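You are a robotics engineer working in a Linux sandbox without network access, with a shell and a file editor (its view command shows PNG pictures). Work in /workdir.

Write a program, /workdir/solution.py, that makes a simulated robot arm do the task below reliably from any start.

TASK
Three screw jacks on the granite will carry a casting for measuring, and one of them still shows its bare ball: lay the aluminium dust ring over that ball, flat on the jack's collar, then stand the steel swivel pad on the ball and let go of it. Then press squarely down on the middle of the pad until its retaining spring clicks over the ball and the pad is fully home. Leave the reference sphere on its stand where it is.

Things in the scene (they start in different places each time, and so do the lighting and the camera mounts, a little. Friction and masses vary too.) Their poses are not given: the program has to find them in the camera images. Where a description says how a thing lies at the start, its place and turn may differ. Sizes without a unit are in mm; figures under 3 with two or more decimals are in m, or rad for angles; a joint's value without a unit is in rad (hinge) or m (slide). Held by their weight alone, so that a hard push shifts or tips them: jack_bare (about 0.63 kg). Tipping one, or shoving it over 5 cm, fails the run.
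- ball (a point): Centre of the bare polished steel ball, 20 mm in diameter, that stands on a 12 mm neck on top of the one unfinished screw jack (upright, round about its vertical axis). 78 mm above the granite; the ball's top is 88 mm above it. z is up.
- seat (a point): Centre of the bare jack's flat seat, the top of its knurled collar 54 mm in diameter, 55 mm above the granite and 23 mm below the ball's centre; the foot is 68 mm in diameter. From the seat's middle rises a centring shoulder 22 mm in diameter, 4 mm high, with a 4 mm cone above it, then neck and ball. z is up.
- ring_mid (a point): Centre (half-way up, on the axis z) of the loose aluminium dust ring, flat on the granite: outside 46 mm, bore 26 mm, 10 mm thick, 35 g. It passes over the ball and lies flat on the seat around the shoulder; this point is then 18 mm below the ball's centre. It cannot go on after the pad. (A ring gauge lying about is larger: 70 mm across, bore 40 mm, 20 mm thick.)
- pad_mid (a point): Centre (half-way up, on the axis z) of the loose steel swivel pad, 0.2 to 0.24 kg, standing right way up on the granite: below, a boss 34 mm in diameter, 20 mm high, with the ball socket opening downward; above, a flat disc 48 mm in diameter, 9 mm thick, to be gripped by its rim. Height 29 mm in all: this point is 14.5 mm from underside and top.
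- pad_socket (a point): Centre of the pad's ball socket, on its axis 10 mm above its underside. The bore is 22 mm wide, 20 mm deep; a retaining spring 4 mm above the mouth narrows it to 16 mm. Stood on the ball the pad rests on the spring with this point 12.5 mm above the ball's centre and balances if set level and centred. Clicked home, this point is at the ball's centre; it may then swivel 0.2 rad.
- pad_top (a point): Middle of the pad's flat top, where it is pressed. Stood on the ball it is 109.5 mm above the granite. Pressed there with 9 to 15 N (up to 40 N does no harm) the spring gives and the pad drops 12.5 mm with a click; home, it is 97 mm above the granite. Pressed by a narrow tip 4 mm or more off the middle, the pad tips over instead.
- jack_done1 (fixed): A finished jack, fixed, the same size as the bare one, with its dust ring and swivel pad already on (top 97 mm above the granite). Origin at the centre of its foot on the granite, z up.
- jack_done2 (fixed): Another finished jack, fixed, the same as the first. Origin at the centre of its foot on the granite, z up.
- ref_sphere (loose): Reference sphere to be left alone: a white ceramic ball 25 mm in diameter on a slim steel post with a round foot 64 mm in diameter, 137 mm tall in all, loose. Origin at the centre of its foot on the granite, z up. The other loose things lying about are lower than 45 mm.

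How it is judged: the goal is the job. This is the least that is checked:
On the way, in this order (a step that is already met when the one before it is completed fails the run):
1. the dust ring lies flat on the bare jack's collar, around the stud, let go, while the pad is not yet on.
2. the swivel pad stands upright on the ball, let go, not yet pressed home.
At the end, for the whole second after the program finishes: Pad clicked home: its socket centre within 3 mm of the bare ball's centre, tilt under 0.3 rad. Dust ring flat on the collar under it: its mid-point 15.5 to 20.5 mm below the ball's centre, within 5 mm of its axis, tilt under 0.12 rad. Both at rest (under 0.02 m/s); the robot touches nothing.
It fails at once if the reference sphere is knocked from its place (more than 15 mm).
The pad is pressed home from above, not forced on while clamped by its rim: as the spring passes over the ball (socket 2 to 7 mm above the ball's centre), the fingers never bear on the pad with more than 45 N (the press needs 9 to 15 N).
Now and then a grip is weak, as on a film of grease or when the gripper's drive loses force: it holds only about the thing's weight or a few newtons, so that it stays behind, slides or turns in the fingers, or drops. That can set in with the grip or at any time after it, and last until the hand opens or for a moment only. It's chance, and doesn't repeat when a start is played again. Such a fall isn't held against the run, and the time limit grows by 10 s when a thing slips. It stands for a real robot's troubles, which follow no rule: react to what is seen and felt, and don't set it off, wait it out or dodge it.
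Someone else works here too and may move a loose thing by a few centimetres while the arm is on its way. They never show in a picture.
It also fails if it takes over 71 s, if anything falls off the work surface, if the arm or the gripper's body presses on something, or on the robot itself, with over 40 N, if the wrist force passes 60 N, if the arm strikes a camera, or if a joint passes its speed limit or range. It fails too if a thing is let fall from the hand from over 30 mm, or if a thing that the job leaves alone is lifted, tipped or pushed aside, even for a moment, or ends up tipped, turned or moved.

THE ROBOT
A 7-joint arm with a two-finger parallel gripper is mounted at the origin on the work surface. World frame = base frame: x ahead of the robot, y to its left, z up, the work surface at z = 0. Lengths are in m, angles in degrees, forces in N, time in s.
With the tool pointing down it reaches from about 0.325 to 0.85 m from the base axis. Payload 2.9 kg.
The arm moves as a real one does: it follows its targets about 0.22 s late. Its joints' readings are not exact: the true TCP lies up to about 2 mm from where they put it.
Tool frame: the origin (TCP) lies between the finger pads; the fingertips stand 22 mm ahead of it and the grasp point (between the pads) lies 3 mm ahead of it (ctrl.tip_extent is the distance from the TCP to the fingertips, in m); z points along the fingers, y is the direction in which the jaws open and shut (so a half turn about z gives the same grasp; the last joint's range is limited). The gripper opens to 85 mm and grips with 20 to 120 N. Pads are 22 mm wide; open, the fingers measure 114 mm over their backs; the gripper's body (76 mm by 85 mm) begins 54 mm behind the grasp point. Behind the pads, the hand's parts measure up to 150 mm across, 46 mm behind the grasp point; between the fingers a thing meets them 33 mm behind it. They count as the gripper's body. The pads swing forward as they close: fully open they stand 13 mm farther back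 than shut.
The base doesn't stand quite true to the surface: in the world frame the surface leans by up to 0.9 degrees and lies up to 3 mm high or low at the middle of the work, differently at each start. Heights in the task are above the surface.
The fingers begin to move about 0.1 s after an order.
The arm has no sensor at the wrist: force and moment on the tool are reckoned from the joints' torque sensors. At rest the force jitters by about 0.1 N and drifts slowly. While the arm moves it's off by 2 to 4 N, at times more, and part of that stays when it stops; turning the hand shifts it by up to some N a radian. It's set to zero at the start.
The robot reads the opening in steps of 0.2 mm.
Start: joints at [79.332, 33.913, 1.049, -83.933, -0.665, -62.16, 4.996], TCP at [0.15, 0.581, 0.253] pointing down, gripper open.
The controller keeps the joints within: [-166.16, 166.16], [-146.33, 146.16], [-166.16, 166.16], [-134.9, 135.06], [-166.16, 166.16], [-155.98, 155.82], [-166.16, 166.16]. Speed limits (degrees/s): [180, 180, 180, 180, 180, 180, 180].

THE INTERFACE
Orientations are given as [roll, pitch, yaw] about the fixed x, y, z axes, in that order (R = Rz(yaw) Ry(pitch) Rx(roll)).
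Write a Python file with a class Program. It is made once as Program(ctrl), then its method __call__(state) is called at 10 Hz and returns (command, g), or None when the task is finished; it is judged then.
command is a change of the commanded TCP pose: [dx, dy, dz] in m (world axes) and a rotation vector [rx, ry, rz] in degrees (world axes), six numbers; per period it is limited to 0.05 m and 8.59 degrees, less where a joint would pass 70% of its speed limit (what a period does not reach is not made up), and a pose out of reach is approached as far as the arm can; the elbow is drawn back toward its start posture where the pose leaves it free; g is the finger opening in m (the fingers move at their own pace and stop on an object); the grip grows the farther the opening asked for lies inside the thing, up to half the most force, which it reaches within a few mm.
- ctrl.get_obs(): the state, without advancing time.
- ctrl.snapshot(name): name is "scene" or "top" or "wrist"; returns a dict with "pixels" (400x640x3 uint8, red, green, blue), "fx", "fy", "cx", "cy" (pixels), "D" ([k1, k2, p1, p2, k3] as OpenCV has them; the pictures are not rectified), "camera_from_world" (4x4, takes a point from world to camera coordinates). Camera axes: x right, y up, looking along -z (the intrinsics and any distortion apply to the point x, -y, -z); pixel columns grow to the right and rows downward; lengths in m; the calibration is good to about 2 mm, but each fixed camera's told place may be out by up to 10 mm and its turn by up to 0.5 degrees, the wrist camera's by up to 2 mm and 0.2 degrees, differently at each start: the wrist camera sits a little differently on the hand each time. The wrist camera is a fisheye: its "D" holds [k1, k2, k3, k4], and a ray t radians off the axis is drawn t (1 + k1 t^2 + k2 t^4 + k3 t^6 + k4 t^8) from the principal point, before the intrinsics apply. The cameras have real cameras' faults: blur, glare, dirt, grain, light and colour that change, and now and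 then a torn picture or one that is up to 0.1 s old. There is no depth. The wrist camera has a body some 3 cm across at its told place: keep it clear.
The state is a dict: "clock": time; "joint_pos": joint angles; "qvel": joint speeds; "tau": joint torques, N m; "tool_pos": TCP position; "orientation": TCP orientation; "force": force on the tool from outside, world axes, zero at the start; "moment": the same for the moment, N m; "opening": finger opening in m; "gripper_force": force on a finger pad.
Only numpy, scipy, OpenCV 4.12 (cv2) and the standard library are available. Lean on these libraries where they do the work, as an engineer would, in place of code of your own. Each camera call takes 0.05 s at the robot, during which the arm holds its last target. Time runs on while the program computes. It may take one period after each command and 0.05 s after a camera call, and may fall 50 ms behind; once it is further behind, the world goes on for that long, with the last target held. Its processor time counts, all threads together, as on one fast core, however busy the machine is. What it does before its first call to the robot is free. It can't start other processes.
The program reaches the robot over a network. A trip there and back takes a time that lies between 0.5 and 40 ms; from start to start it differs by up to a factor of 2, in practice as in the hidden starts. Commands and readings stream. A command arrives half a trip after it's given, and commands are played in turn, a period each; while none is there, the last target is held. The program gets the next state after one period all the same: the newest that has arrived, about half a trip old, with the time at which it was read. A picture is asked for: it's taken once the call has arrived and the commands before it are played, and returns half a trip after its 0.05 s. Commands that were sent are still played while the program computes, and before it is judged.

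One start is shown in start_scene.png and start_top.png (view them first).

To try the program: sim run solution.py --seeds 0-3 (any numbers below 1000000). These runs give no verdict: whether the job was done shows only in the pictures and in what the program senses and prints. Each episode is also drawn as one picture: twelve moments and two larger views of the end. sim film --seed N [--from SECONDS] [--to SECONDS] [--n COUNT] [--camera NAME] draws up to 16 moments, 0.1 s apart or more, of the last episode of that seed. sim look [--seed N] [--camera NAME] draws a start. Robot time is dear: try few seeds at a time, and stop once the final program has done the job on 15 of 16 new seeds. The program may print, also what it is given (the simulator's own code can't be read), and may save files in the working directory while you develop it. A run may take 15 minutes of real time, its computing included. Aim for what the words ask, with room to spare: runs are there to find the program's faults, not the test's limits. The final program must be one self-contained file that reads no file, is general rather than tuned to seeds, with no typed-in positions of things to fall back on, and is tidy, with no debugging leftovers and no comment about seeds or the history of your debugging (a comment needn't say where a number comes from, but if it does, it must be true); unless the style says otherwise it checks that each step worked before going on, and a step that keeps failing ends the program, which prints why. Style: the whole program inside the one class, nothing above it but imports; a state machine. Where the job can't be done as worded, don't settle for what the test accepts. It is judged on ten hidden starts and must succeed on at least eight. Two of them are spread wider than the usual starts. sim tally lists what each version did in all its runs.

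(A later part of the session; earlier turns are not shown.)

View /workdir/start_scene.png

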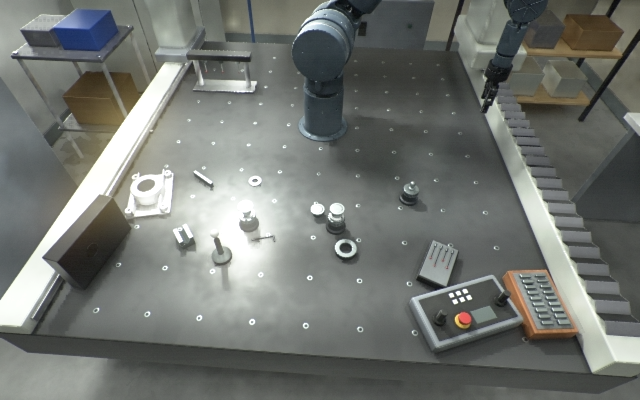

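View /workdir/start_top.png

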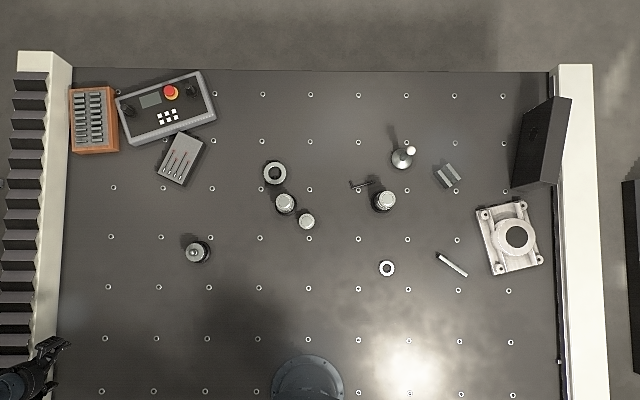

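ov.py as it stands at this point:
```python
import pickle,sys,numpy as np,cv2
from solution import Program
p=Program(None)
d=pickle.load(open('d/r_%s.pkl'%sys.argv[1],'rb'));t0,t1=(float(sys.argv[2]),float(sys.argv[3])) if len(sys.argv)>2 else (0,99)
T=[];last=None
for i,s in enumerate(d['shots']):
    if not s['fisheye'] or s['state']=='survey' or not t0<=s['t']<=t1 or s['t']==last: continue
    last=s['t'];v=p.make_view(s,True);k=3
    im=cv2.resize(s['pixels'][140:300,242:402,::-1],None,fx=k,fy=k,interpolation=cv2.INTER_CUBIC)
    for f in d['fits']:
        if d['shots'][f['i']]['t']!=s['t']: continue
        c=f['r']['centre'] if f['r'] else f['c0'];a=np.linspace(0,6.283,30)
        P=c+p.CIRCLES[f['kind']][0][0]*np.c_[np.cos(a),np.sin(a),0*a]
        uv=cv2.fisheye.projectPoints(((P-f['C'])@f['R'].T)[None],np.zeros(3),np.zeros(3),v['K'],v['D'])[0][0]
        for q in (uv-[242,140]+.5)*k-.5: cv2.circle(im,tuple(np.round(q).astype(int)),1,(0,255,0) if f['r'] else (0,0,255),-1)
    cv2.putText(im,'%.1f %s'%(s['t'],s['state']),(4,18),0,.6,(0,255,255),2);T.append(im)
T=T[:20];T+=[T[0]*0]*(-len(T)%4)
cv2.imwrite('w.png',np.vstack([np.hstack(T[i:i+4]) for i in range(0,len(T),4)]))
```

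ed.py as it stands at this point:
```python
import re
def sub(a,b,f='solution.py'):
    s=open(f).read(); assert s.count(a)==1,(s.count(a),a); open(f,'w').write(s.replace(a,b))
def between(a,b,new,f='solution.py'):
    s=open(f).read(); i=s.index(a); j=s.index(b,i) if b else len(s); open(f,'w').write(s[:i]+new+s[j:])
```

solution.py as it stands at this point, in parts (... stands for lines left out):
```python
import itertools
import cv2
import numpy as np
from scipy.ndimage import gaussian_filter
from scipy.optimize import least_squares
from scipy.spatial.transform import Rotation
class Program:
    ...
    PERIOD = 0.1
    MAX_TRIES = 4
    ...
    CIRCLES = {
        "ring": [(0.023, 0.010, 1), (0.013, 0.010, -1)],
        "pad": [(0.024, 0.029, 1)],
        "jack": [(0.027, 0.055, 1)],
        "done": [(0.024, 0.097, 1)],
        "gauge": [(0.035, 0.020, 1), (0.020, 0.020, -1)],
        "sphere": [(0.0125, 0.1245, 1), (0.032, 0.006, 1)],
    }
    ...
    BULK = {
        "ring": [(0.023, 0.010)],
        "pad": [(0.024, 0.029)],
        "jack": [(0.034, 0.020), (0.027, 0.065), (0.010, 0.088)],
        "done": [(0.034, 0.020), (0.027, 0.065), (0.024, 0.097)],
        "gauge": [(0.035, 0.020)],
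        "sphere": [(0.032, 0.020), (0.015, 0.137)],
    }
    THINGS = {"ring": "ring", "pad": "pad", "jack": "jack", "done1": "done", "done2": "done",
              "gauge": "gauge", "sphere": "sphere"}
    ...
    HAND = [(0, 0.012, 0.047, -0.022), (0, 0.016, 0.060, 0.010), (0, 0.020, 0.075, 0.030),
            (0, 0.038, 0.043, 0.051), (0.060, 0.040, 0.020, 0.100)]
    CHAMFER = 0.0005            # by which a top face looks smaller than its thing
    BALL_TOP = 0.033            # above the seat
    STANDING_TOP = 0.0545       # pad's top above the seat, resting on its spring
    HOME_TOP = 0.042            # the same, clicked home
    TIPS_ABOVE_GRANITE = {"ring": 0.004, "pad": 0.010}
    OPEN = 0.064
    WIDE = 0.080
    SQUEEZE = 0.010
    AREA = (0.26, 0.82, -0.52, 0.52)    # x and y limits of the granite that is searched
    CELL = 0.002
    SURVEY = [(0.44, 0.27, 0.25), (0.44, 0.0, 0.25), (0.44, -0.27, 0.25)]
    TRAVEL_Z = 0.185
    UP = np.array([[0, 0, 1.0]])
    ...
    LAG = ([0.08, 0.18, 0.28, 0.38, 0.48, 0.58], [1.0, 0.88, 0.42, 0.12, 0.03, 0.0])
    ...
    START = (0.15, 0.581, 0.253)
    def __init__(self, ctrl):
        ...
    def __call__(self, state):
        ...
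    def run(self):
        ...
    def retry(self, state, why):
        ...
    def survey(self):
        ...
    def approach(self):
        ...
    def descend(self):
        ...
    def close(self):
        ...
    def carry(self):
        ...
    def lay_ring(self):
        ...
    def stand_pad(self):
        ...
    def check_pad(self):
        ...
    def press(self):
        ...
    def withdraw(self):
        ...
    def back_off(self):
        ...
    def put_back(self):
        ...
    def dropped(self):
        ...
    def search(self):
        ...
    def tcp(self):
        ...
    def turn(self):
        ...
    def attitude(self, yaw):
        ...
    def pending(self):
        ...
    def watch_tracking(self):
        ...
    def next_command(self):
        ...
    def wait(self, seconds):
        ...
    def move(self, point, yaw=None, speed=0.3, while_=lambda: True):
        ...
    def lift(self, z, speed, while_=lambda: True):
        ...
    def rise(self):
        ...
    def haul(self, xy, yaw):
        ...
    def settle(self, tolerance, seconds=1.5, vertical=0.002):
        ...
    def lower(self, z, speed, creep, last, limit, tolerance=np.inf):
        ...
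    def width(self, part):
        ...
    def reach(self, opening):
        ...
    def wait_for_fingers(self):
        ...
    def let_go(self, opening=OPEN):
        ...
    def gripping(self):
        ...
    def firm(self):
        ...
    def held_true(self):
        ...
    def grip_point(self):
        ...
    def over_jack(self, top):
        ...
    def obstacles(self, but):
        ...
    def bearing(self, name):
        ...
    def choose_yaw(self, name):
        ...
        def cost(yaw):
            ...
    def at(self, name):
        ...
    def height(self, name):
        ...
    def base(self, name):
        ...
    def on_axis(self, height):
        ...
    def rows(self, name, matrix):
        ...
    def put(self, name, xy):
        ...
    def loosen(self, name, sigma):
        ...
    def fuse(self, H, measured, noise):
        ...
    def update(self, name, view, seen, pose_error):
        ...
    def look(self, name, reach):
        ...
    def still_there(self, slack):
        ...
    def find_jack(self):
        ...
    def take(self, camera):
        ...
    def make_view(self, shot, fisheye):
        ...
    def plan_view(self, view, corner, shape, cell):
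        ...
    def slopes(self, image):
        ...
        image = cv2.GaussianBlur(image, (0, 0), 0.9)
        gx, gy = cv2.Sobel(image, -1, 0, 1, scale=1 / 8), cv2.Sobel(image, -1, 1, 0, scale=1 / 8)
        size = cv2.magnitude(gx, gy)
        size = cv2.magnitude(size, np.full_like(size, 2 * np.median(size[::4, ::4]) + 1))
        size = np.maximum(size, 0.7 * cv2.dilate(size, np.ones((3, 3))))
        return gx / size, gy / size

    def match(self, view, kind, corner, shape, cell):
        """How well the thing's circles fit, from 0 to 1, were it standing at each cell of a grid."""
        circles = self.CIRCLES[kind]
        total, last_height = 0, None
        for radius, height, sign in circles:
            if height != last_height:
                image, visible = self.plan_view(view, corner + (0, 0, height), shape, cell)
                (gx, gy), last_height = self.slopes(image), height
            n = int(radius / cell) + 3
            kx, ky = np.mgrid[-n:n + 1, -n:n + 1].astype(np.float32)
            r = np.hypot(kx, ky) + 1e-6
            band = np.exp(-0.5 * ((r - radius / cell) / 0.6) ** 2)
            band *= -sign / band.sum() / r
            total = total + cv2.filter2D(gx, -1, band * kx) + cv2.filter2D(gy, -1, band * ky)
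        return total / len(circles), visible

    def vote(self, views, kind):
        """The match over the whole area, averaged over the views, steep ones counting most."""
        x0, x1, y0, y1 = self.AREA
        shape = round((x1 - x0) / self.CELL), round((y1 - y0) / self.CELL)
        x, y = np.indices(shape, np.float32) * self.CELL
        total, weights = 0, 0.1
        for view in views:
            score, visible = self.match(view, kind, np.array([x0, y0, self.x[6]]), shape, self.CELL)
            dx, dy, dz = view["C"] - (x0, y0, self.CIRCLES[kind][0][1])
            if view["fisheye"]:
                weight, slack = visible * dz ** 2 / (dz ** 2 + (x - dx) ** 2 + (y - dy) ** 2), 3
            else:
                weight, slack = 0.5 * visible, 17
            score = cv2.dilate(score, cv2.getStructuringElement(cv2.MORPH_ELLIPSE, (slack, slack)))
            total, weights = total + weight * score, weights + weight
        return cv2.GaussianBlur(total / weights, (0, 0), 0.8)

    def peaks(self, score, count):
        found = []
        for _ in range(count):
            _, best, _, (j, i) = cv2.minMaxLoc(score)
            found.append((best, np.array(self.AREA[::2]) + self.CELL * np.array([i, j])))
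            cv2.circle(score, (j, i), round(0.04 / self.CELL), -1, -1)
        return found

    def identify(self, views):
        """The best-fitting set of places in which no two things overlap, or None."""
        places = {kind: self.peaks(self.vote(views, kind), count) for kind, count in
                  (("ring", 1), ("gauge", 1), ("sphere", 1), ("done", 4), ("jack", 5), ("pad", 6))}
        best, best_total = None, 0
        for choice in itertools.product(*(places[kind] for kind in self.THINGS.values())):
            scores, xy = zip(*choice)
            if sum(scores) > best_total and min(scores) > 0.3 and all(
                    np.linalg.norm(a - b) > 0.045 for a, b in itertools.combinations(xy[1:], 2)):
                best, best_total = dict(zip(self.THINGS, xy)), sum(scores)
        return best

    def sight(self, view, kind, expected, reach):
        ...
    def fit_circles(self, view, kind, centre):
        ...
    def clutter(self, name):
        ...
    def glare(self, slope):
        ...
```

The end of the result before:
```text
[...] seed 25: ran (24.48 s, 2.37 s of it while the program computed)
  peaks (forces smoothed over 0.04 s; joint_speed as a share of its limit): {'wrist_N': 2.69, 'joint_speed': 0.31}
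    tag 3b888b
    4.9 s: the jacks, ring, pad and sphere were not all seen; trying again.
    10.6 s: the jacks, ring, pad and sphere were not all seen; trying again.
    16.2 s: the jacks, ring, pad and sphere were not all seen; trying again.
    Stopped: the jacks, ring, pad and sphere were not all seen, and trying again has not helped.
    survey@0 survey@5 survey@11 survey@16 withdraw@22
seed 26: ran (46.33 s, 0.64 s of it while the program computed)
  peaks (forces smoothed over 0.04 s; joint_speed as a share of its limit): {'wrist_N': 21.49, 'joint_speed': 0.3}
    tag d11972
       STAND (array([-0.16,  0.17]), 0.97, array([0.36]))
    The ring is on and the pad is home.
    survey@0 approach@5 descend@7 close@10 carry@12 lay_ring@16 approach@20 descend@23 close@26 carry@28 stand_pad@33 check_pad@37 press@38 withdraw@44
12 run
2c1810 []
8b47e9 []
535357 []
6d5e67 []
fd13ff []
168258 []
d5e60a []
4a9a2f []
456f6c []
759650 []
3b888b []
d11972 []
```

```bash
cd /workdir; cat > sv.py <<'E'
import pickle,glob,cv2,numpy as np,sys
from solution import Program
for f in sorted(glob.glob('d/r_*.pkl')) if len(sys.argv)<2 else ['d/r_%s.pkl'%t for t in sys.argv[1:]]:
    sh=pickle.load(open(f,'rb'))['shots'][:4];p=Program(None)
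    views=[p.make_view(s,s['fisheye']) for s in sh];found=p.identify(views);o=f[4:-4]
    for k in p.CIRCLES:
        pk=p.peaks(p.vote(views,k),5)
        if len(sys.argv)>1: print('  %-7s'%k,' '.join('%.2f(%4d,%4d)'%(b,*(q*1000)) for b,q in pk))
        if found:
            mine=[v for n,v in found.items() if p.THINGS[n]==k]
            a=[b for b,q in pk if any(np.allclose(q,m) for m in mine)];r=[b for b,q in pk if all(np.linalg.norm(q-m)>.045 for m in found.values())]
            o+=' %s %.2f/%.2f'%(k,min(a+[9]),max(r+[0]))
    print(o)
    if len(sys.argv)>1: cv2.imwrite('w.png',np.vstack([np.hstack([s['pixels'][...,::-1] for s in sh[i:i+2]]) for i in (0,2)]))
E
python3 sv.py; python3 sv.py 3b888b
```

View /workdir/w.png

```text
168258 ring 0.60/0.36 pad 0.90/0.44 jack 0.82/0.42 done 0.86/0.40 gauge 0.89/0.28 sphere 0.64/0.30
214603854 ring 0.84/0.38 pad 0.88/0.46 jack 0.76/0.36 done 0.84/0.42 gauge 0.82/0.28 sphere 0.74/0.32
214848648 ring 0.82/0.25 pad 0.62/0.44 jack 0.50/0.39 done 0.68/0.40 gauge 0.83/0.24 sphere 0.70/0.30
214848674 ring 0.84/0.37 pad 0.88/0.46 jack 0.76/0.37 done 0.84/0.43 gauge 0.82/0.27 sphere 0.74/0.33
214848728 ring 0.51/0.31 pad 0.89/0.43 jack 0.76/0.45 done 0.79/0.42 gauge 0.88/0.24 sphere 0.67/0.32
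2c1810 ring 0.83/0.29 pad 0.77/0.46 jack 0.80/0.39 done 0.55/0.36 gauge 0.81/0.28 sphere 0.55/0.31
391558 ring 0.86/0.35 pad 0.88/0.43 jack 0.85/0.38 done 0.77/0.39 gauge 0.87/0.31 sphere 0.67/0.30
3b888b
3c5670 ring 0.85/0.35 pad 0.88/0.44 jack 0.82/0.37 done 0.76/0.43 gauge 0.86/0.30 sphere 0.45/0.30
3f51cd ring 0.81/0.35 pad 0.76/0.43 jack 0.79/0.38 done 0.78/0.37 gauge 0.80/0.31 sphere 0.73/0.30
426d85 ring 0.88/0.32 pad 0.79/0.47 jack 0.75/0.37 done 0.81/0.40 gauge 0.79/0.32 sphere 0.69/0.31
456f6c ring 0.58/0.29 pad 0.76/0.41 jack 0.77/0.38 done 0.43/0.38 gauge 0.70/0.28 sphere 0.38/0.32
4a9a2f ring 0.81/0.37 pad 0.87/0.45 jack 0.80/0.37 done 0.75/0.43 gauge 0.80/0.30 sphere 0.75/0.32
535357 ring 0.88/0.35 pad 0.84/0.43 jack 0.81/0.56 done 0.80/0.48 gauge 0.87/0.26 sphere 0.63/0.35
6d5e67 ring 0.89/0.30 pad 0.91/0.46 jack 0.86/0.49 done 0.81/0.51 gauge 0.88/0.25 sphere 0.61/0.30
73774d ring 0.86/0.35 pad 0.89/0.49 jack 0.83/0.41 done 0.79/0.45 gauge 0.87/0.30 sphere 0.74/0.30
759650 ring 0.35/0.30 pad 0.47/0.46 jack 0.75/0.43 done 0.41/0.39 gauge 0.68/0.22 sphere 0.63/0.31
78c105 ring 0.51/0.31 pad 0.89/0.43 jack 0.76/0.45 done 0.79/0.42 gauge 0.88/0.24 sphere 0.67/0.32
8b47e9 ring 0.54/0.31 pad 0.89/0.47 jack 0.72/0.38 done 0.80/0.41 gauge 0.86/0.27 sphere 0.52/0.29
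9b90b8 ring 0.62/0.34 pad 0.86/0.42 jack 0.77/0.37 done 0.78/0.34 gauge 0.80/0.31 sphere 0.73/0.31
9c8d55 ring 0.85/0.39 pad 0.89/0.46 jack 0.79/0.39 done 0.78/0.42 gauge 0.86/0.27 sphere 0.34/0.33
b87942 ring 0.87/0.41 pad 0.88/0.44 jack 0.80/0.39 done 0.79/0.37 gauge 0.87/0.25 sphere 0.66/0.30
be1bab ring 0.83/0.33 pad 0.88/0.45 jack 0.79/0.35 done 0.74/0.34 gauge 0.82/0.29 sphere 0.71/0.30
cbdfe0 ring 0.86/0.35 pad 0.89/0.49 jack 0.83/0.41 done 0.79/0.45 gauge 0.87/0.30 sphere 0.74/0.30
d11972 ring 0.88/0.32 pad 0.87/0.45 jack 0.81/0.39 done 0.80/0.45 gauge 0.84/0.24 sphere 0.70/0.31
d22467 ring 0.84/0.32 pad 0.89/0.53 jack 0.86/0.44 done 0.78/0.48 gauge 0.90/0.30 sphere 0.45/0.34
d4d1a4 ring 0.79/0.33 pad 0.85/0.45 jack 0.75/0.38 done 0.70/0.00 gauge 0.79/0.25 sphere 0.65/0.30
d5e60a ring 0.84/0.34 pad 0.88/0.44 jack 0.81/0.42 done 0.79/0.46 gauge 0.79/0.31 sphere 0.65/0.37
db6aff ring 0.83/0.33 pad 0.88/0.45 jack 0.79/0.35 done 0.74/0.34 gauge 0.82/0.29 sphere 0.71/0.30
e98772 ring 0.85/0.36 pad 0.86/0.46 jack 0.84/0.37 done 0.84/0.00 gauge 0.89/0.23 sphere 0.70/0.26
f9c877 ring 0.85/0.35 pad 0.88/0.44 jack 0.82/0.37 done 0.76/0.43 gauge 0.86/0.30 sphere 0.45/0.30
fd13ff ring 0.86/0.29 pad 0.90/0.42 jack 0.83/0.41 done 0.80/0.43 gauge 0.89/0.31 sphere 0.44/0.35
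  ring    0.79( 586, -30) 0.33( 576, 457) 0.32( 704,-252) 0.31( 676, 144) 0.29( 386, 304)
  pad     0.88( 438,-206) 0.49( 674, 422) 0.48( 580,  65) 0.41( 672, 461) 0.41( 552,-248)
  jack    0.82( 396, 304) 0.64( 554,-244) 0.58( 580,  65) 0.43( 681,-256) 0.38( 660, 416)
  done    0.86( 552,-246) 0.80( 580,  65) 0.47( 412, 300) 0.37( 630, 105) 0.34( 710, 358)
  gauge   0.82( 664, 134) 0.27( 810, 455) 0.23( 584, 436) 0.23( 776, 422) 0.22( 664, 441)
  sphere  0.36( 668, 138) 0.32( 732, 382) 0.32( 679, 445) 0.30( 558,-240) 0.30( 712,-254)
3b888b
```

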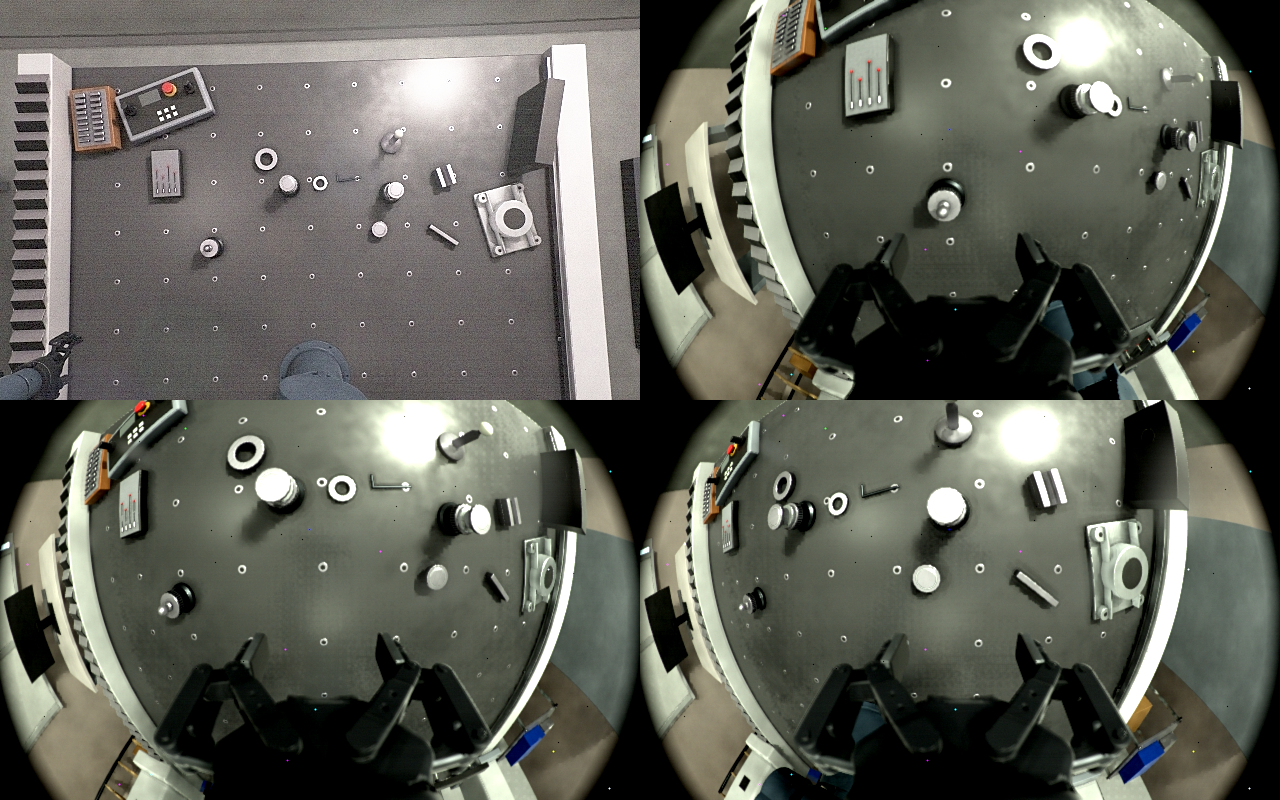

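```bash
cd /workdir; python3 sv.py 759650; cp w.png w2.png; python3 sv.py 456f6c; python3 -c "
import cv2,numpy as np;cv2.imwrite('w.png',np.vstack([cv2.imread(f) for f in ('w2.png','w.png')]))"; python3 ov.py 759650 && cp w.png w3.png;  python3 sv.py 456f6c >/dev/null; python3 -c "
import cv2,numpy as np;cv2.imwrite('w.png',np.vstack([cv2.imread(f) for f in ('w2.png','w.png')]))"; awk '/^seed 24:/,/^seed 25/' out.txt
```

View /workdir/w.png

View /workdir/w3.png

```text
  ring    0.35( 538, -51) 0.30( 602,-380) 0.27( 638,-358) 0.26( 502, -70) 0.25( 386,-426)
  pad     0.47( 454, 207) 0.46( 598,-380) 0.46( 696, -55) 0.44( 674,-258) 0.43( 590, 236)
  jack    0.75( 440,-192) 0.56( 692, -53) 0.46( 588, 229) 0.43( 746, 486) 0.42( 664,-264)
  done    0.60( 694, -55) 0.41( 582, 236) 0.39( 752, 296) 0.36( 450,-204) 0.35( 610,-312)
  gauge   0.68( 688, 168) 0.23( 450, 176) 0.22( 758, 424) 0.22( 622,-346) 0.22( 372,-382)
  sphere  0.63( 688,-266) 0.31( 642,-326) 0.28( 414,-482) 0.27( 730, 428) 0.27( 802, 484)
759650 ring 0.35/0.30 pad 0.47/0.46 jack 0.75/0.43 done 0.41/0.39 gauge 0.68/0.22 sphere 0.63/0.31
  ring    0.58( 552,-166) 0.29( 650,-410) 0.25( 598, 445) 0.25( 670, 111) 0.24( 792, 436)
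  pad     0.76( 568,  97) 0.49( 574, 278) 0.42( 690,-248) 0.41( 764, 514) 0.40( 800, 386)
  jack    0.77( 412,-216) 0.57( 574, 276) 0.47( 622, -34) 0.38( 642,-388) 0.34( 736, 498)
  done    0.76( 574, 276) 0.56( 426,-222) 0.43( 622, -34) 0.38( 660,-196) 0.37( 722, 339)
  gauge   0.70( 654, 101) 0.28( 808, 461) 0.26( 630,-216) 0.25( 788, 518) 0.22( 334,-444)
  sphere  0.38( 708,-256) 0.32( 698, 410) 0.28( 792, 461) 0.28( 576,-404) 0.28( 634,  32)
456f6c ring 0.58/0.29 pad 0.76/0.41 jack 0.77/0.38 done 0.43/0.38 gauge 0.70/0.28 sphere 0.38/0.32
seed 24: ran (44.61 s, 0.63 s of it while the program computed)
  peaks (forces smoothed over 0.04 s; joint_speed as a share of its limit): {'wrist_N': 17.61, 'joint_speed': 0.35}; upsets: ['dust_ring was moved 35 mm at 3.0 s']
  printed:
    tag 759650
      0.0 == survey ring yaw 76
      4.9 == approach ring yaw 0
      4.9    mount [-0.07 -0.03 -0.34] [-0.   -0.    0.02] plane -0.9841531368457587 [0.09 0.08]
      7.3    see ring cover 0.48 [ 1.09 -1.39] at [502.01 -67.22   9.01] moved [-35.99 -15.22   0.09]
      7.9 == descend ring yaw 32
      9.3    see ring cover 0.79 [ 0.37 -1.24] at [502.66 -67.57   8.71] moved [ 0.65 -0.35 -0.3 ]
     10.9    lower False tcp-goal [-1.92  0.31  0.3 ] trim [0. 0. 0.] F [-0.48  2.1   0.82]
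     10.9    see ring cover 0.88 [ 0.48 -1.23] at [502.63 -67.59   8.6 ] moved [-0.04 -0.02 -0.12]
     10.9 == close ring yaw 32
     11.4    see ring cover 0.79 [ 0.15 -0.85] at [501.79 -65.31   8.59] moved [-0.84  2.28 -0.01]
     12.4    held True open 42.5 F 61 (array([0.03, 0.04, 0.  ]), np.float64(0.76))
     12.4 == carry ring yaw 32
     14.6    see jack cover 0.85 [0.47] at [ 437.52 -192.76   53.47] moved [-1.98  2.32 -0.  ]
     14.6    held True open 42.5 F 61 (array([-0.12, -0.14,  0.  ]), np.float64(0.62))
     16.3    see jack cover 0.76 [0.28] at [ 437.61 -192.91   52.98] moved [ 0.08 -0.15 -0.49]
     16.3    held True open 42.5 F 61 (array([-0.08, -0.17,  0.  ]), np.float64(0.54))
     16.3 == lay_ring ring yaw 56
     19.9    lower True tcp-goal [-0.22  0.05  6.42] trim [0. 0. 0.] F [-2.74  2.1  10.07]
     20.3 == approach pad yaw 56
     20.3    mount [ 2.63  0.   -0.26] [0.01 0.02 0.01] plane -0.7962005913886383 [0.29 0.25]
     23.3    see pad cover 0.49 [1.31] at [453.47 206.13  28.54] moved [ 0.48  2.27 -0.01]
     23.3 == descend pad yaw 44
     24.8    see pad cover 0.88 [0.82] at [453.64 205.83  28.94] moved [ 0.16 -0.3   0.4 ]
     26.4    lower False tcp-goal [ 0.02 -0.1   0.45] trim [0. 0. 0.] F [ 0.33  0.83 -0.28]
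     26.4    see pad cover 1.00 [0.56] at [453.61 205.8   28.84] moved [-0.03 -0.04 -0.1 ]
     26.4 == close pad yaw 44
     27.0    see pad cover 0.90 [0.44] at [454.17 205.93  28.82] moved [ 0.56  0.14 -0.02]
     28.0    held True open 45.8 F 62 (array([0.09, 0.14, 0.  ]), np.float64(0.86))
     28.0 == carry pad yaw 44
     31.3    held True open 45.8 F 62 (array([-0.27, -0.09,  0.  ]), np.float64(0.68))
     32.7    held True open 45.8 F 62 (array([-0.41, -0.17,  0.  ]), np.float64(0.67))
     32.7 == stand_pad pad yaw 56
     35.7    lower False tcp-goal [-0.21 -0.21  0.47] trim [0. 0. 0.] F [-0.29 -0.36  1.06]
     36.2 == check_pad pad yaw 56
     36.2    mount [ 2.61 -0.02 -0.24] [0.01 0.03 0.01] plane -0.6984742193827628 [0.27 0.28]
       STAND (array([ 2.24, -1.24]), 0.68, array([0.45]))
     37.4 == press pad yaw 56
     40.5    lower False tcp-goal [0.2  0.17 0.28] trim [0. 0. 0.] F [-2.09  1.    2.23]
     41.9    lower True tcp-goal [-0.05 -1.09  5.07] trim [0. 0. 0.] F [-2.86  2.21 12.76]
    The ring is on and the pad is home.
     42.6 == withdraw pad yaw 56
    survey@0 approach@5 descend@8 close@11 carry@12 lay_ring@16 approach@20 descend@23 close@26 carry@28 stand_pad@33 check_pad@36 press@37 withdraw@43
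seed 25: ran (24.48 s, 2.37 s of it while the program computed)
```

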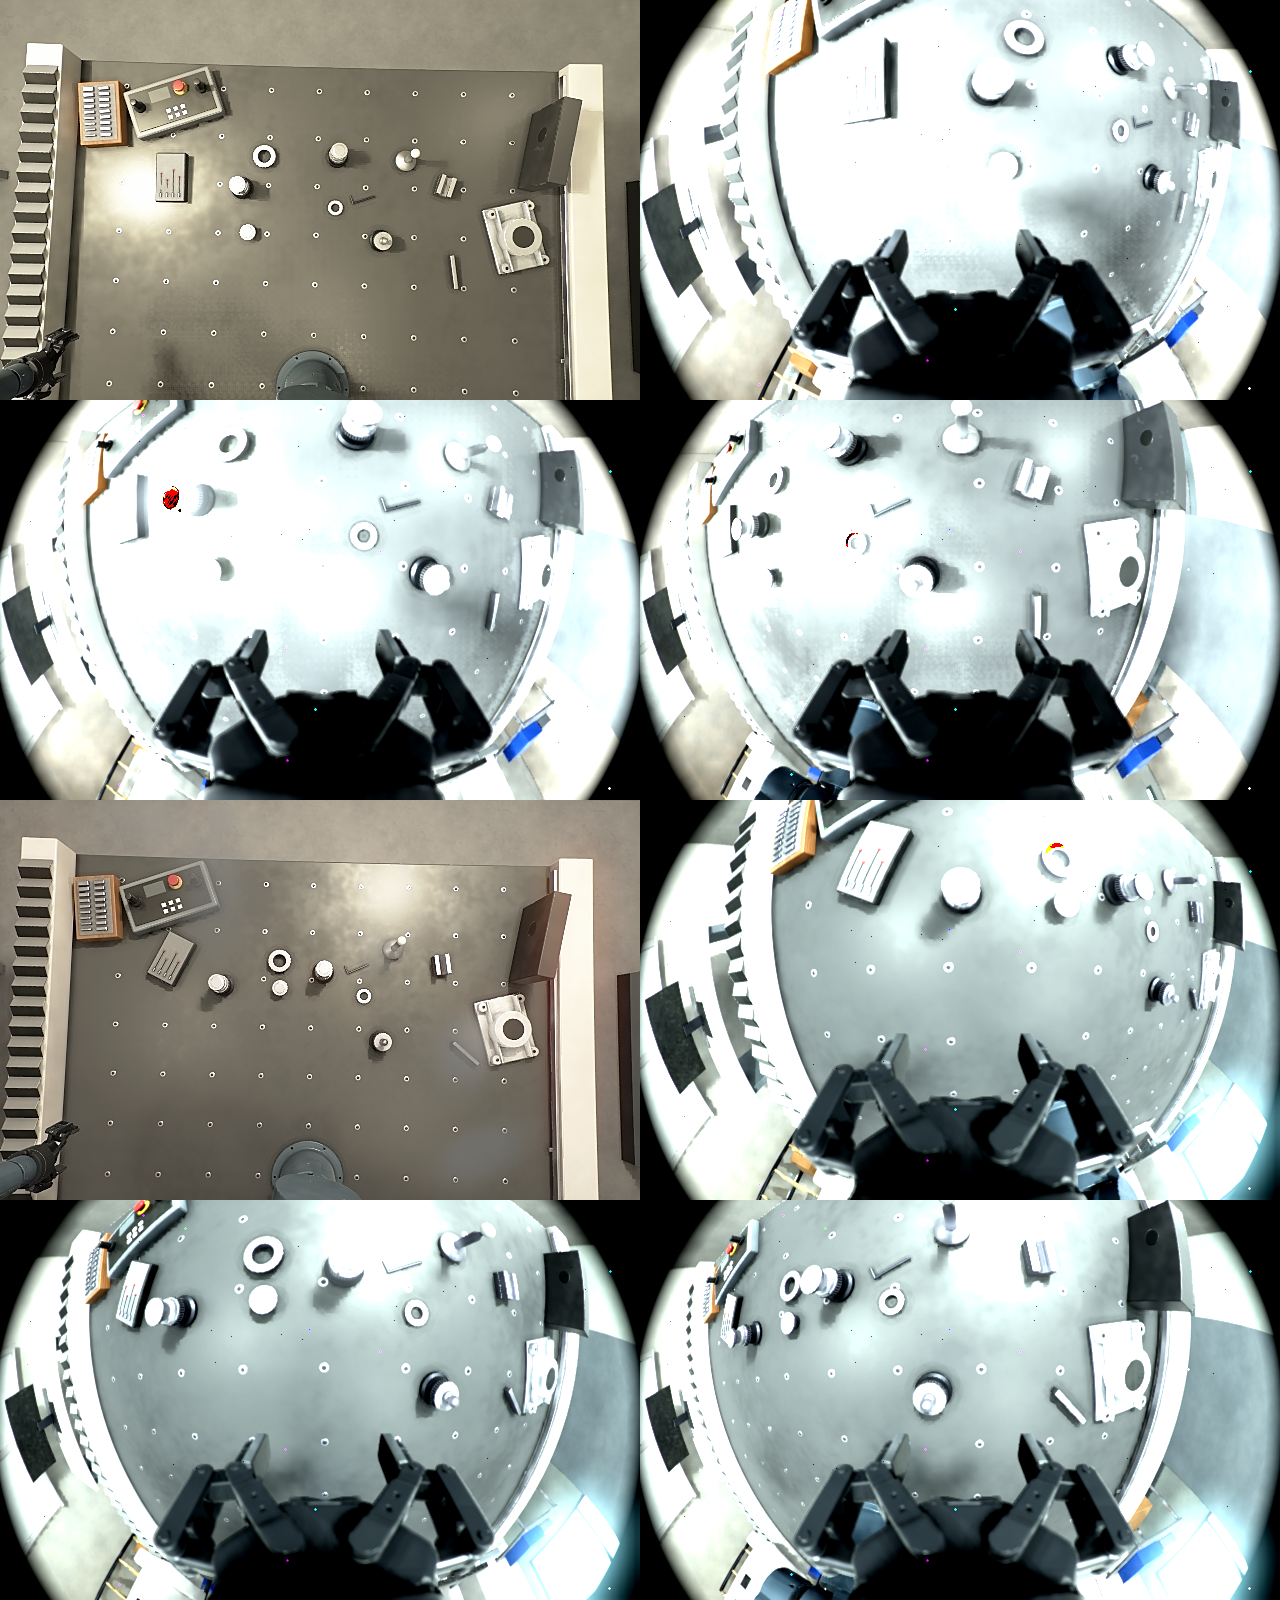

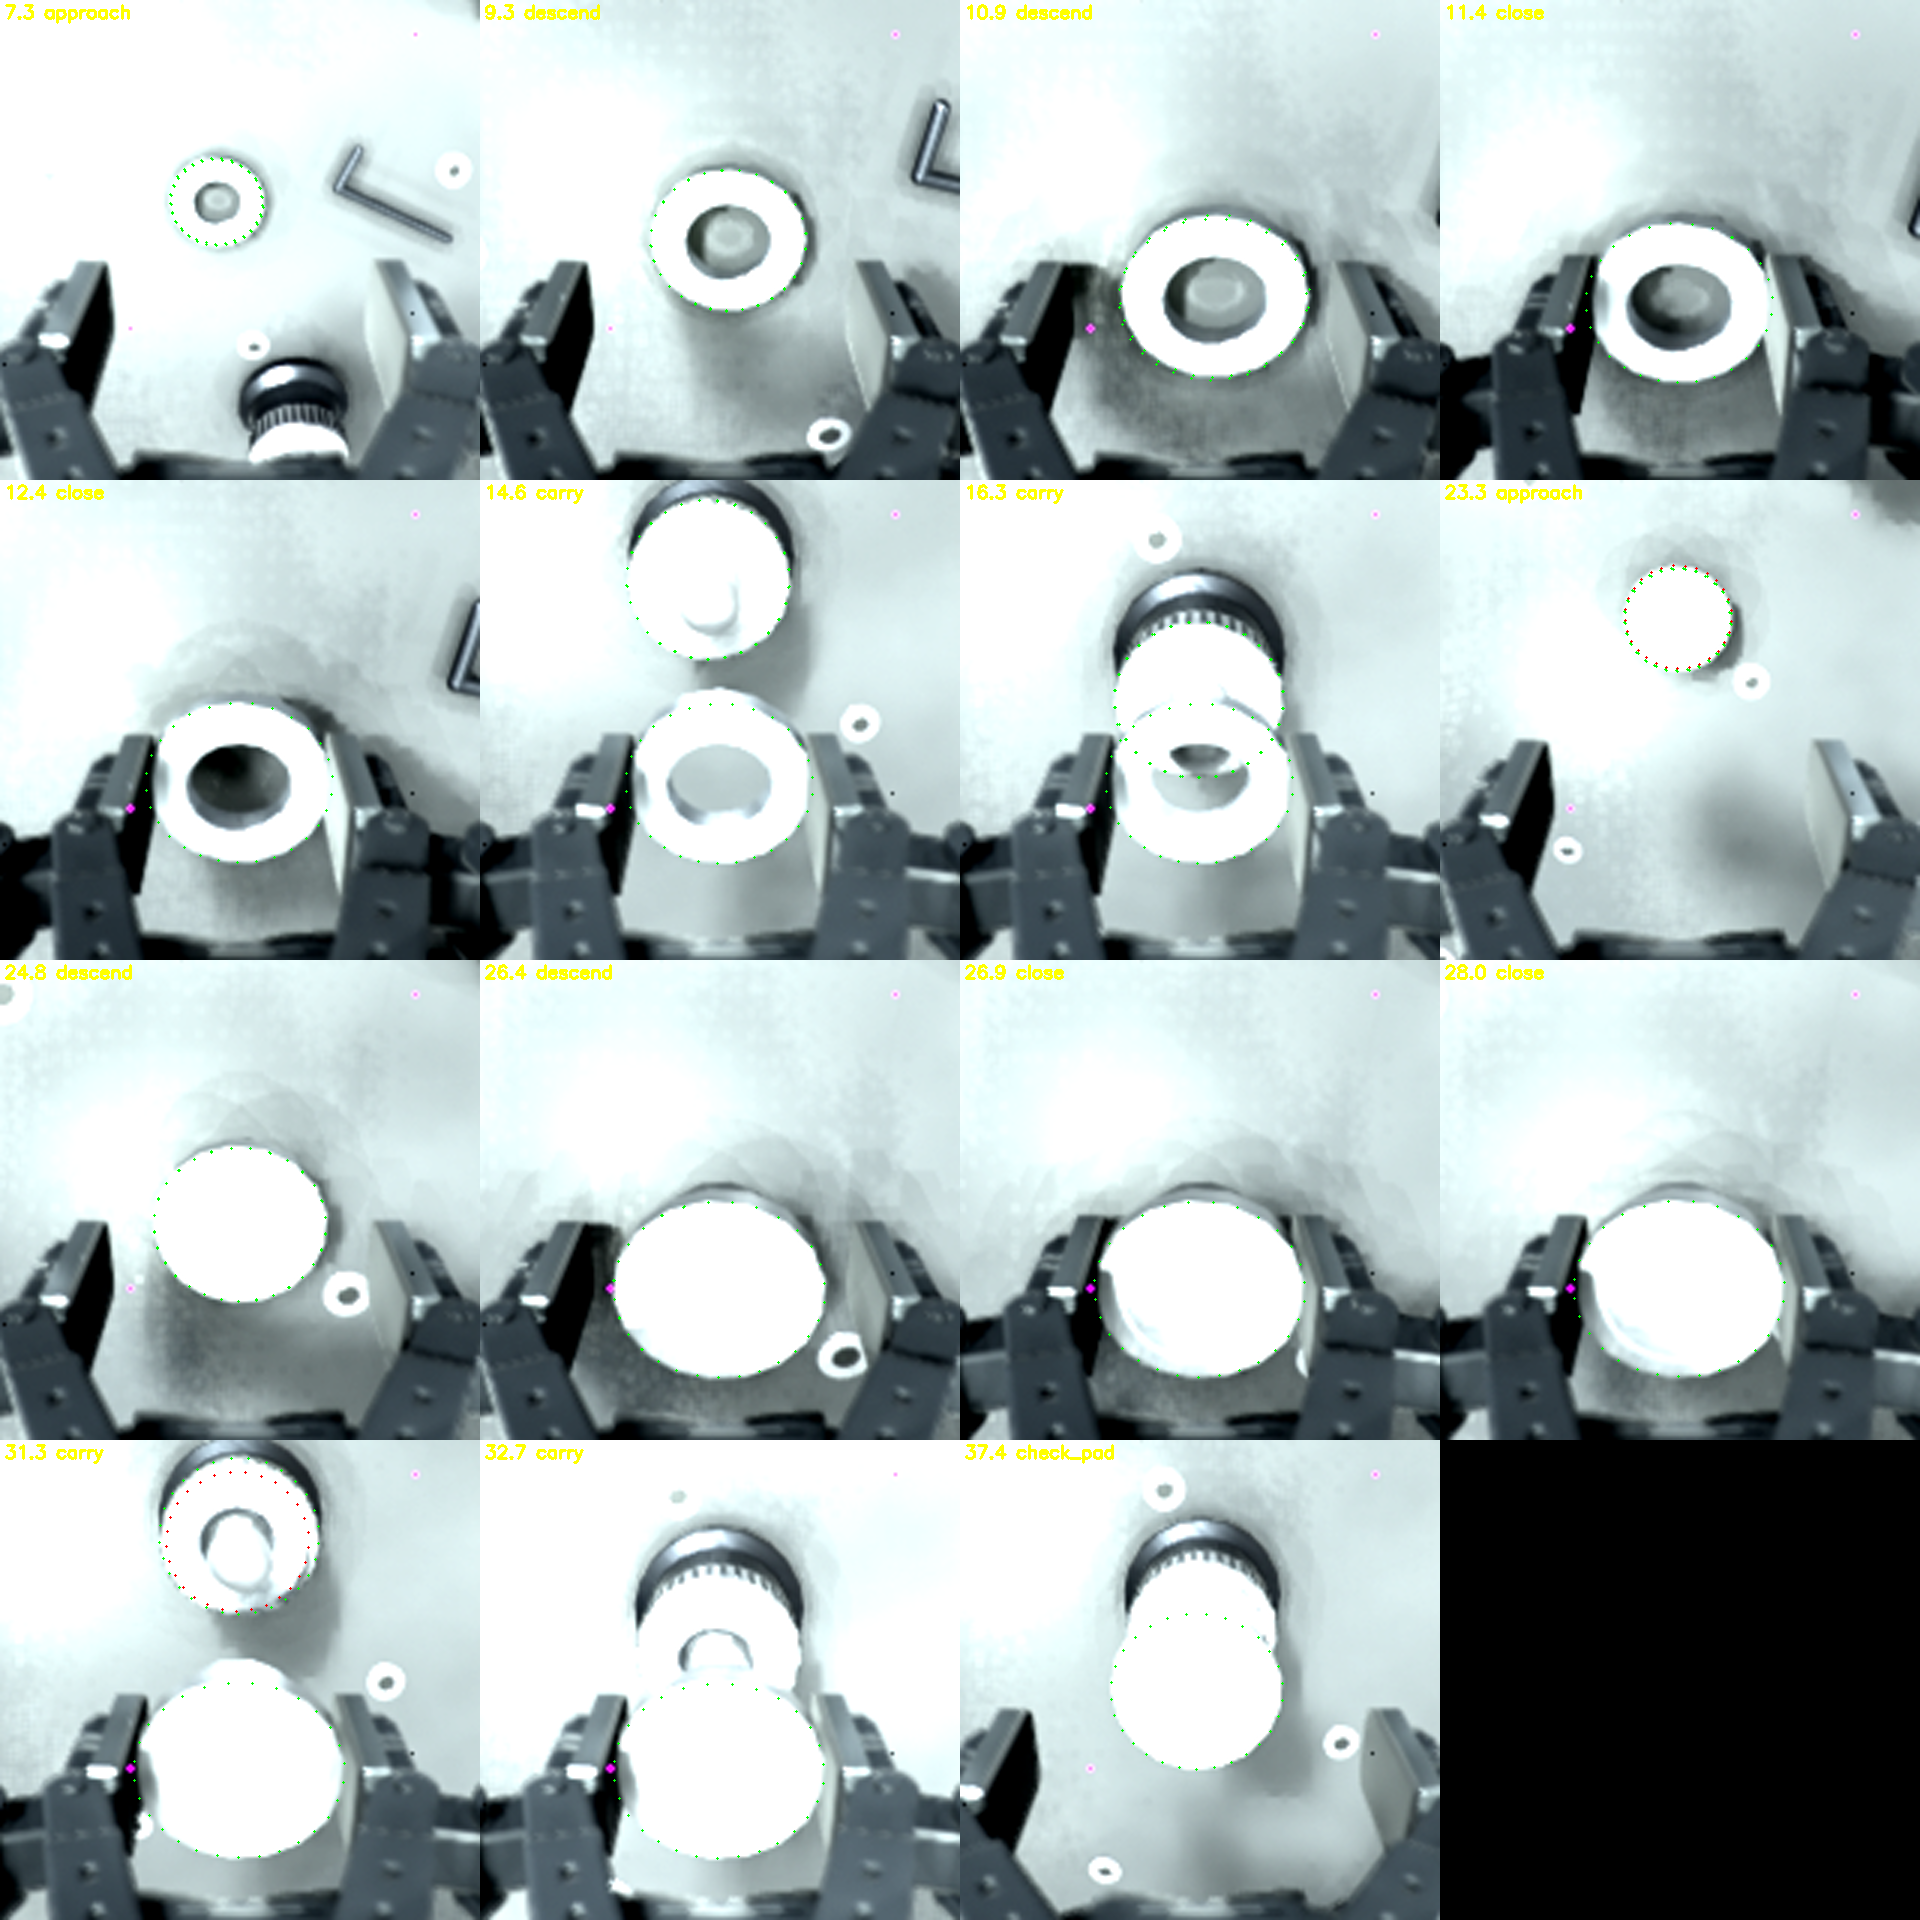

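```bash
cd /workdir; cp solution.py v1.py; python3 - <<'E'
from ed import *
between("    def match(self","    def peaks(self",'''    def match(self, view, kind, corner, shape, cell):
        """For the thing standing at each cell of a grid: the share of its circles that lies on
        fitting edges, and the share that could be seen at all, neither hidden nor washed out."""
        circles = self.CIRCLES[kind]
        fitting, shown, last_height = 0, 0, None
        for radius, height, sign in circles:
            if height != last_height:
                image, visible = self.plan_view(view, corner + (0, 0, height), shape, cell)
                usable = np.float32(visible & (cv2.erode(image, np.ones((3, 3))) < 252))
                gx, gy = (slope * visible for slope in self.slopes(image))
                last_height = height
            n = int(radius / cell) + 3
            kx, ky = np.mgrid[-n:n + 1, -n:n + 1].astype(np.float32)
            r = np.hypot(kx, ky) + 1e-6
            band = np.exp(-0.5 * ((r - radius / cell) / 0.6) ** 2)
            band /= band.sum() * len(circles)
            fitting = fitting - sign * (cv2.filter2D(gx, -1, band * kx / r) + cv2.filter2D(gy, -1, band * ky / r))
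            shown = shown + cv2.filter2D(usable, -1, band)
        return fitting, shown

    def vote(self, views, kind):
        """The match over the whole area, averaged over the views, steep ones counting most."""
        x0, x1, y0, y1 = self.AREA
        shape = round((x1 - x0) / self.CELL), round((y1 - y0) / self.CELL)
        x, y = np.indices(shape, np.float32) * self.CELL
        total, weights = 0, 0.15
        for view in views:
            fitting, shown = self.match(view, kind, np.array([x0, y0, self.x[6]]), shape, self.CELL)
            dx, dy, dz = view["C"] - (x0, y0, self.CIRCLES[kind][0][1])
            # The slack, in cells, allows for the error in the camera's told place.
            if view["fisheye"]:
                weight, slack = np.float32(dz ** 2 / (dz ** 2 + (x - dx) ** 2 + (y - dy) ** 2)), 3
            else:
                weight, slack = 0.8, 17
            fitting = cv2.dilate(fitting, cv2.getStructuringElement(cv2.MORPH_ELLIPSE, (slack, slack)))
            total, weights = total + weight * fitting, weights + weight * shown
        return cv2.GaussianBlur(total / weights, (0, 0), 0.8)

''')
sub('(("ring", 1), ("gauge", 1), ("sphere", 1), ("done", 4), ("jack", 5), ("pad", 6))','(("ring", 1), ("gauge", 1), ("sphere", 3), ("done", 4), ("jack", 4), ("pad", 6))')
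E
time python3 sv.py; python3 sv.py 3b888b 759650 9c8d55
```

```text
168258 ring 0.63/0.37 pad 0.89/0.43 jack 0.87/0.41 done 0.84/0.36 gauge 0.88/0.27 sphere 0.66/0.30
214603854 ring 0.83/0.40 pad 0.87/0.45 jack 0.77/0.37 done 0.83/0.41 gauge 0.82/0.28 sphere 0.77/0.32
214848648 ring 0.90/0.34 pad 0.86/0.58 jack 0.84/0.43 done 0.77/0.50 gauge 0.90/0.39 sphere 0.79/0.34
214848674 ring 0.84/0.39 pad 0.87/0.45 jack 0.77/0.37 done 0.82/0.41 gauge 0.82/0.29 sphere 0.77/0.31
214848728 ring 0.48/0.31 pad 0.89/0.42 jack 0.79/0.46 done 0.78/0.41 gauge 0.92/0.24 sphere 0.68/0.37
2c1810 ring 0.89/0.36 pad 0.88/0.51 jack 0.83/0.39 done 0.82/0.00 gauge 0.90/0.29 sphere 0.58/0.32
391558 ring 0.88/0.36 pad 0.89/0.43 jack 0.85/0.36 done 0.78/0.36 gauge 0.87/0.32 sphere 0.73/0.32
3b888b ring 0.86/0.33 pad 0.87/0.48 jack 0.81/0.38 done 0.82/0.31 gauge 0.87/0.25 sphere 0.46/0.30
3c5670 ring 0.87/0.37 pad 0.88/0.43 jack 0.84/0.40 done 0.76/0.49 gauge 0.85/0.31 sphere 0.66/0.33
3f51cd ring 0.88/0.38 pad 0.94/0.42 jack 0.81/0.40 done 0.78/0.38 gauge 0.84/0.33 sphere 0.78/0.29
426d85 ring 0.90/0.34 pad 0.89/0.46 jack 0.81/0.35 done 0.80/0.38 gauge 0.81/0.32 sphere 0.72/0.27
456f6c ring 0.69/0.37 pad 0.89/0.54 jack 0.81/0.46 done 0.78/0.42 gauge 0.81/0.28 sphere 0.51/0.36
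4a9a2f ring 0.81/0.38 pad 0.86/0.44 jack 0.80/0.38 done 0.80/0.43 gauge 0.85/0.30 sphere 0.75/0.33
535357 ring 0.88/0.36 pad 0.86/0.44 jack 0.80/0.52 done 0.79/0.47 gauge 0.87/0.26 sphere 0.66/0.34
6d5e67 ring 0.90/0.33 pad 0.91/0.44 jack 0.89/0.39 done 0.81/0.42 gauge 0.93/0.26 sphere 0.69/0.29
73774d ring 0.91/0.38 pad 0.90/0.47 jack 0.84/0.41 done 0.80/0.45 gauge 0.87/0.30 sphere 0.78/0.32
759650 ring 0.61/0.47 pad 0.93/0.69 jack 0.85/0.62 done 0.76/0.60 gauge 0.91/0.33 sphere 0.77/0.43
78c105 ring 0.48/0.31 pad 0.89/0.42 jack 0.79/0.46 done 0.78/0.41 gauge 0.92/0.24 sphere 0.68/0.37
8b47e9 ring 0.54/0.31 pad 0.89/0.45 jack 0.79/0.37 done 0.80/0.43 gauge 0.87/0.25 sphere 0.56/0.34
9b90b8 ring 0.65/0.37 pad 0.93/0.48 jack 0.82/0.39 done 0.80/0.00 gauge 0.96/0.32 sphere 0.77/0.32
9c8d55 ring 0.85/0.44 pad 0.88/0.45 jack 0.85/0.37 done 0.83/0.40 gauge 0.86/0.29 sphere 0.46/0.29
b87942 ring 0.86/0.42 pad 0.87/0.44 jack 0.81/0.40 done 0.78/0.40 gauge 0.93/0.25 sphere 0.67/0.37
be1bab ring 0.85/0.32 pad 0.88/0.44 jack 0.79/0.35 done 0.85/0.00 gauge 0.88/0.30 sphere 0.73/0.28
cbdfe0 ring 0.91/0.38 pad 0.90/0.47 jack 0.84/0.41 done 0.80/0.45 gauge 0.87/0.30 sphere 0.78/0.32
d11972 ring 0.88/0.33 pad 0.86/0.42 jack 0.80/0.38 done 0.79/0.41 gauge 0.84/0.25 sphere 0.79/0.32
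d22467 ring 0.87/0.31 pad 0.90/0.51 jack 0.85/0.46 done 0.83/0.50 gauge 0.89/0.31 sphere 0.54/0.35
d4d1a4 ring 0.87/0.38 pad 0.98/0.00 jack 0.88/0.40 done 0.82/0.00 gauge 0.85/0.26 sphere 0.84/0.33
d5e60a ring 0.84/0.35 pad 0.87/0.45 jack 0.81/0.41 done 0.81/0.45 gauge 0.86/0.31 sphere 0.66/0.37
db6aff ring 0.85/0.32 pad 0.88/0.44 jack 0.79/0.35 done 0.85/0.00 gauge 0.88/0.30 sphere 0.73/0.28
e98772 ring 0.87/0.38 pad 0.88/0.47 jack 0.83/0.38 done 0.82/0.37 gauge 0.89/0.24 sphere 0.74/0.24
f9c877 ring 0.87/0.37 pad 0.88/0.43 jack 0.84/0.40 done 0.76/0.49 gauge 0.85/0.31 sphere 0.66/0.33
fd13ff ring 0.87/0.30 pad 0.89/0.44 jack 0.83/0.45 done 0.79/0.43 gauge 0.88/0.30 sphere 0.59/0.40
  ring    0.86( 586, -30) 0.34( 704,-252) 0.33( 676, 144) 0.33( 576, 457) 0.32( 386, 304)
  pad     0.87( 438,-208) 0.59( 582,  65) 0.54( 556,-250) 0.48( 674, 422) 0.42( 394, 308)
  jack    0.81( 396, 304) 0.68( 580,  65) 0.67( 554,-244) 0.44( 681,-256) 0.38( 660, 416)
  done    0.86( 552,-246) 0.82( 578,  65) 0.45( 408, 298) 0.38( 632, 105) 0.31( 570, 392)
  gauge   0.87( 662, 134) 0.25( 808, 455) 0.23( 584, 436) 0.22( 780, 518) 0.21( 664, 441)
  sphere  0.46( 712,-254) 0.41( 668, 138) 0.34( 556,-242) 0.30( 679, 447) 0.30( 794, 457)
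3b888b ring 0.86/0.33 pad 0.87/0.48 jack 0.81/0.38 done 0.82/0.31 gauge 0.87/0.25 sphere 0.46/0.30
  ring    0.61( 538, -49) 0.47( 562, 510) 0.40( 679,-260) 0.39( 602,-380) 0.37( 564, 453)
  pad     0.93( 452, 207) 0.71( 592, 238) 0.69( 600, 354) 0.65( 677,-258) 0.61( 436,-194)
  jack    0.85( 440,-194) 0.71( 588, 229) 0.68( 692, -53) 0.62( 572, 518) 0.56( 530, 518)
  done    0.83( 696, -55) 0.76( 584, 234) 0.68( 432, 213) 0.60( 596, 344) 0.57( 508, 354)
  gauge   0.91( 686, 168) 0.39( 450, 176) 0.33( 576, 346) 0.33( 348, 438) 0.31( 702, 370)
  sphere  0.77( 688,-266) 0.43( 728, 428) 0.43( 650, 356) 0.39( 476, 225) 0.38( 578, 480)
759650 ring 0.61/0.47 pad 0.93/0.69 jack 0.85/0.62 done 0.76/0.60 gauge 0.91/0.33 sphere 0.77/0.43
  ring    0.85( 470, 174) 0.44( 630,-428) 0.39( 712,-240) 0.33( 632, 187) 0.31( 548, 296)
  pad     0.88( 520, -24) 0.61( 728,  57) 0.54( 534,-212) 0.47( 706,-238) 0.45( 688, 432)
  jack    0.85( 616, 166) 0.61( 536,-210) 0.54( 698,  46) 0.41( 698,-212) 0.37( 768, 418)
  done    0.83( 534,-210) 0.83( 698,  48) 0.53( 608, 180) 0.44( 540, 278) 0.40( 540, 215)
  gauge   0.86( 542, 280) 0.29( 808, 459) 0.25( 788, 518) 0.23( 612, 392) 0.22( 692,-280)
  sphere  0.46( 720,-244) 0.37( 540, 288) 0.29( 688, 459) 0.29( 650,-254) 0.29( 718, 376)
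9c8d55 ring 0.85/0.44 pad 0.88/0.45 jack 0.85/0.37 done 0.83/0.40 gauge 0.86/0.29 sphere 0.46/0.29

real	0m58.009s
user	0m57.793s
sys	0m0.577s
```

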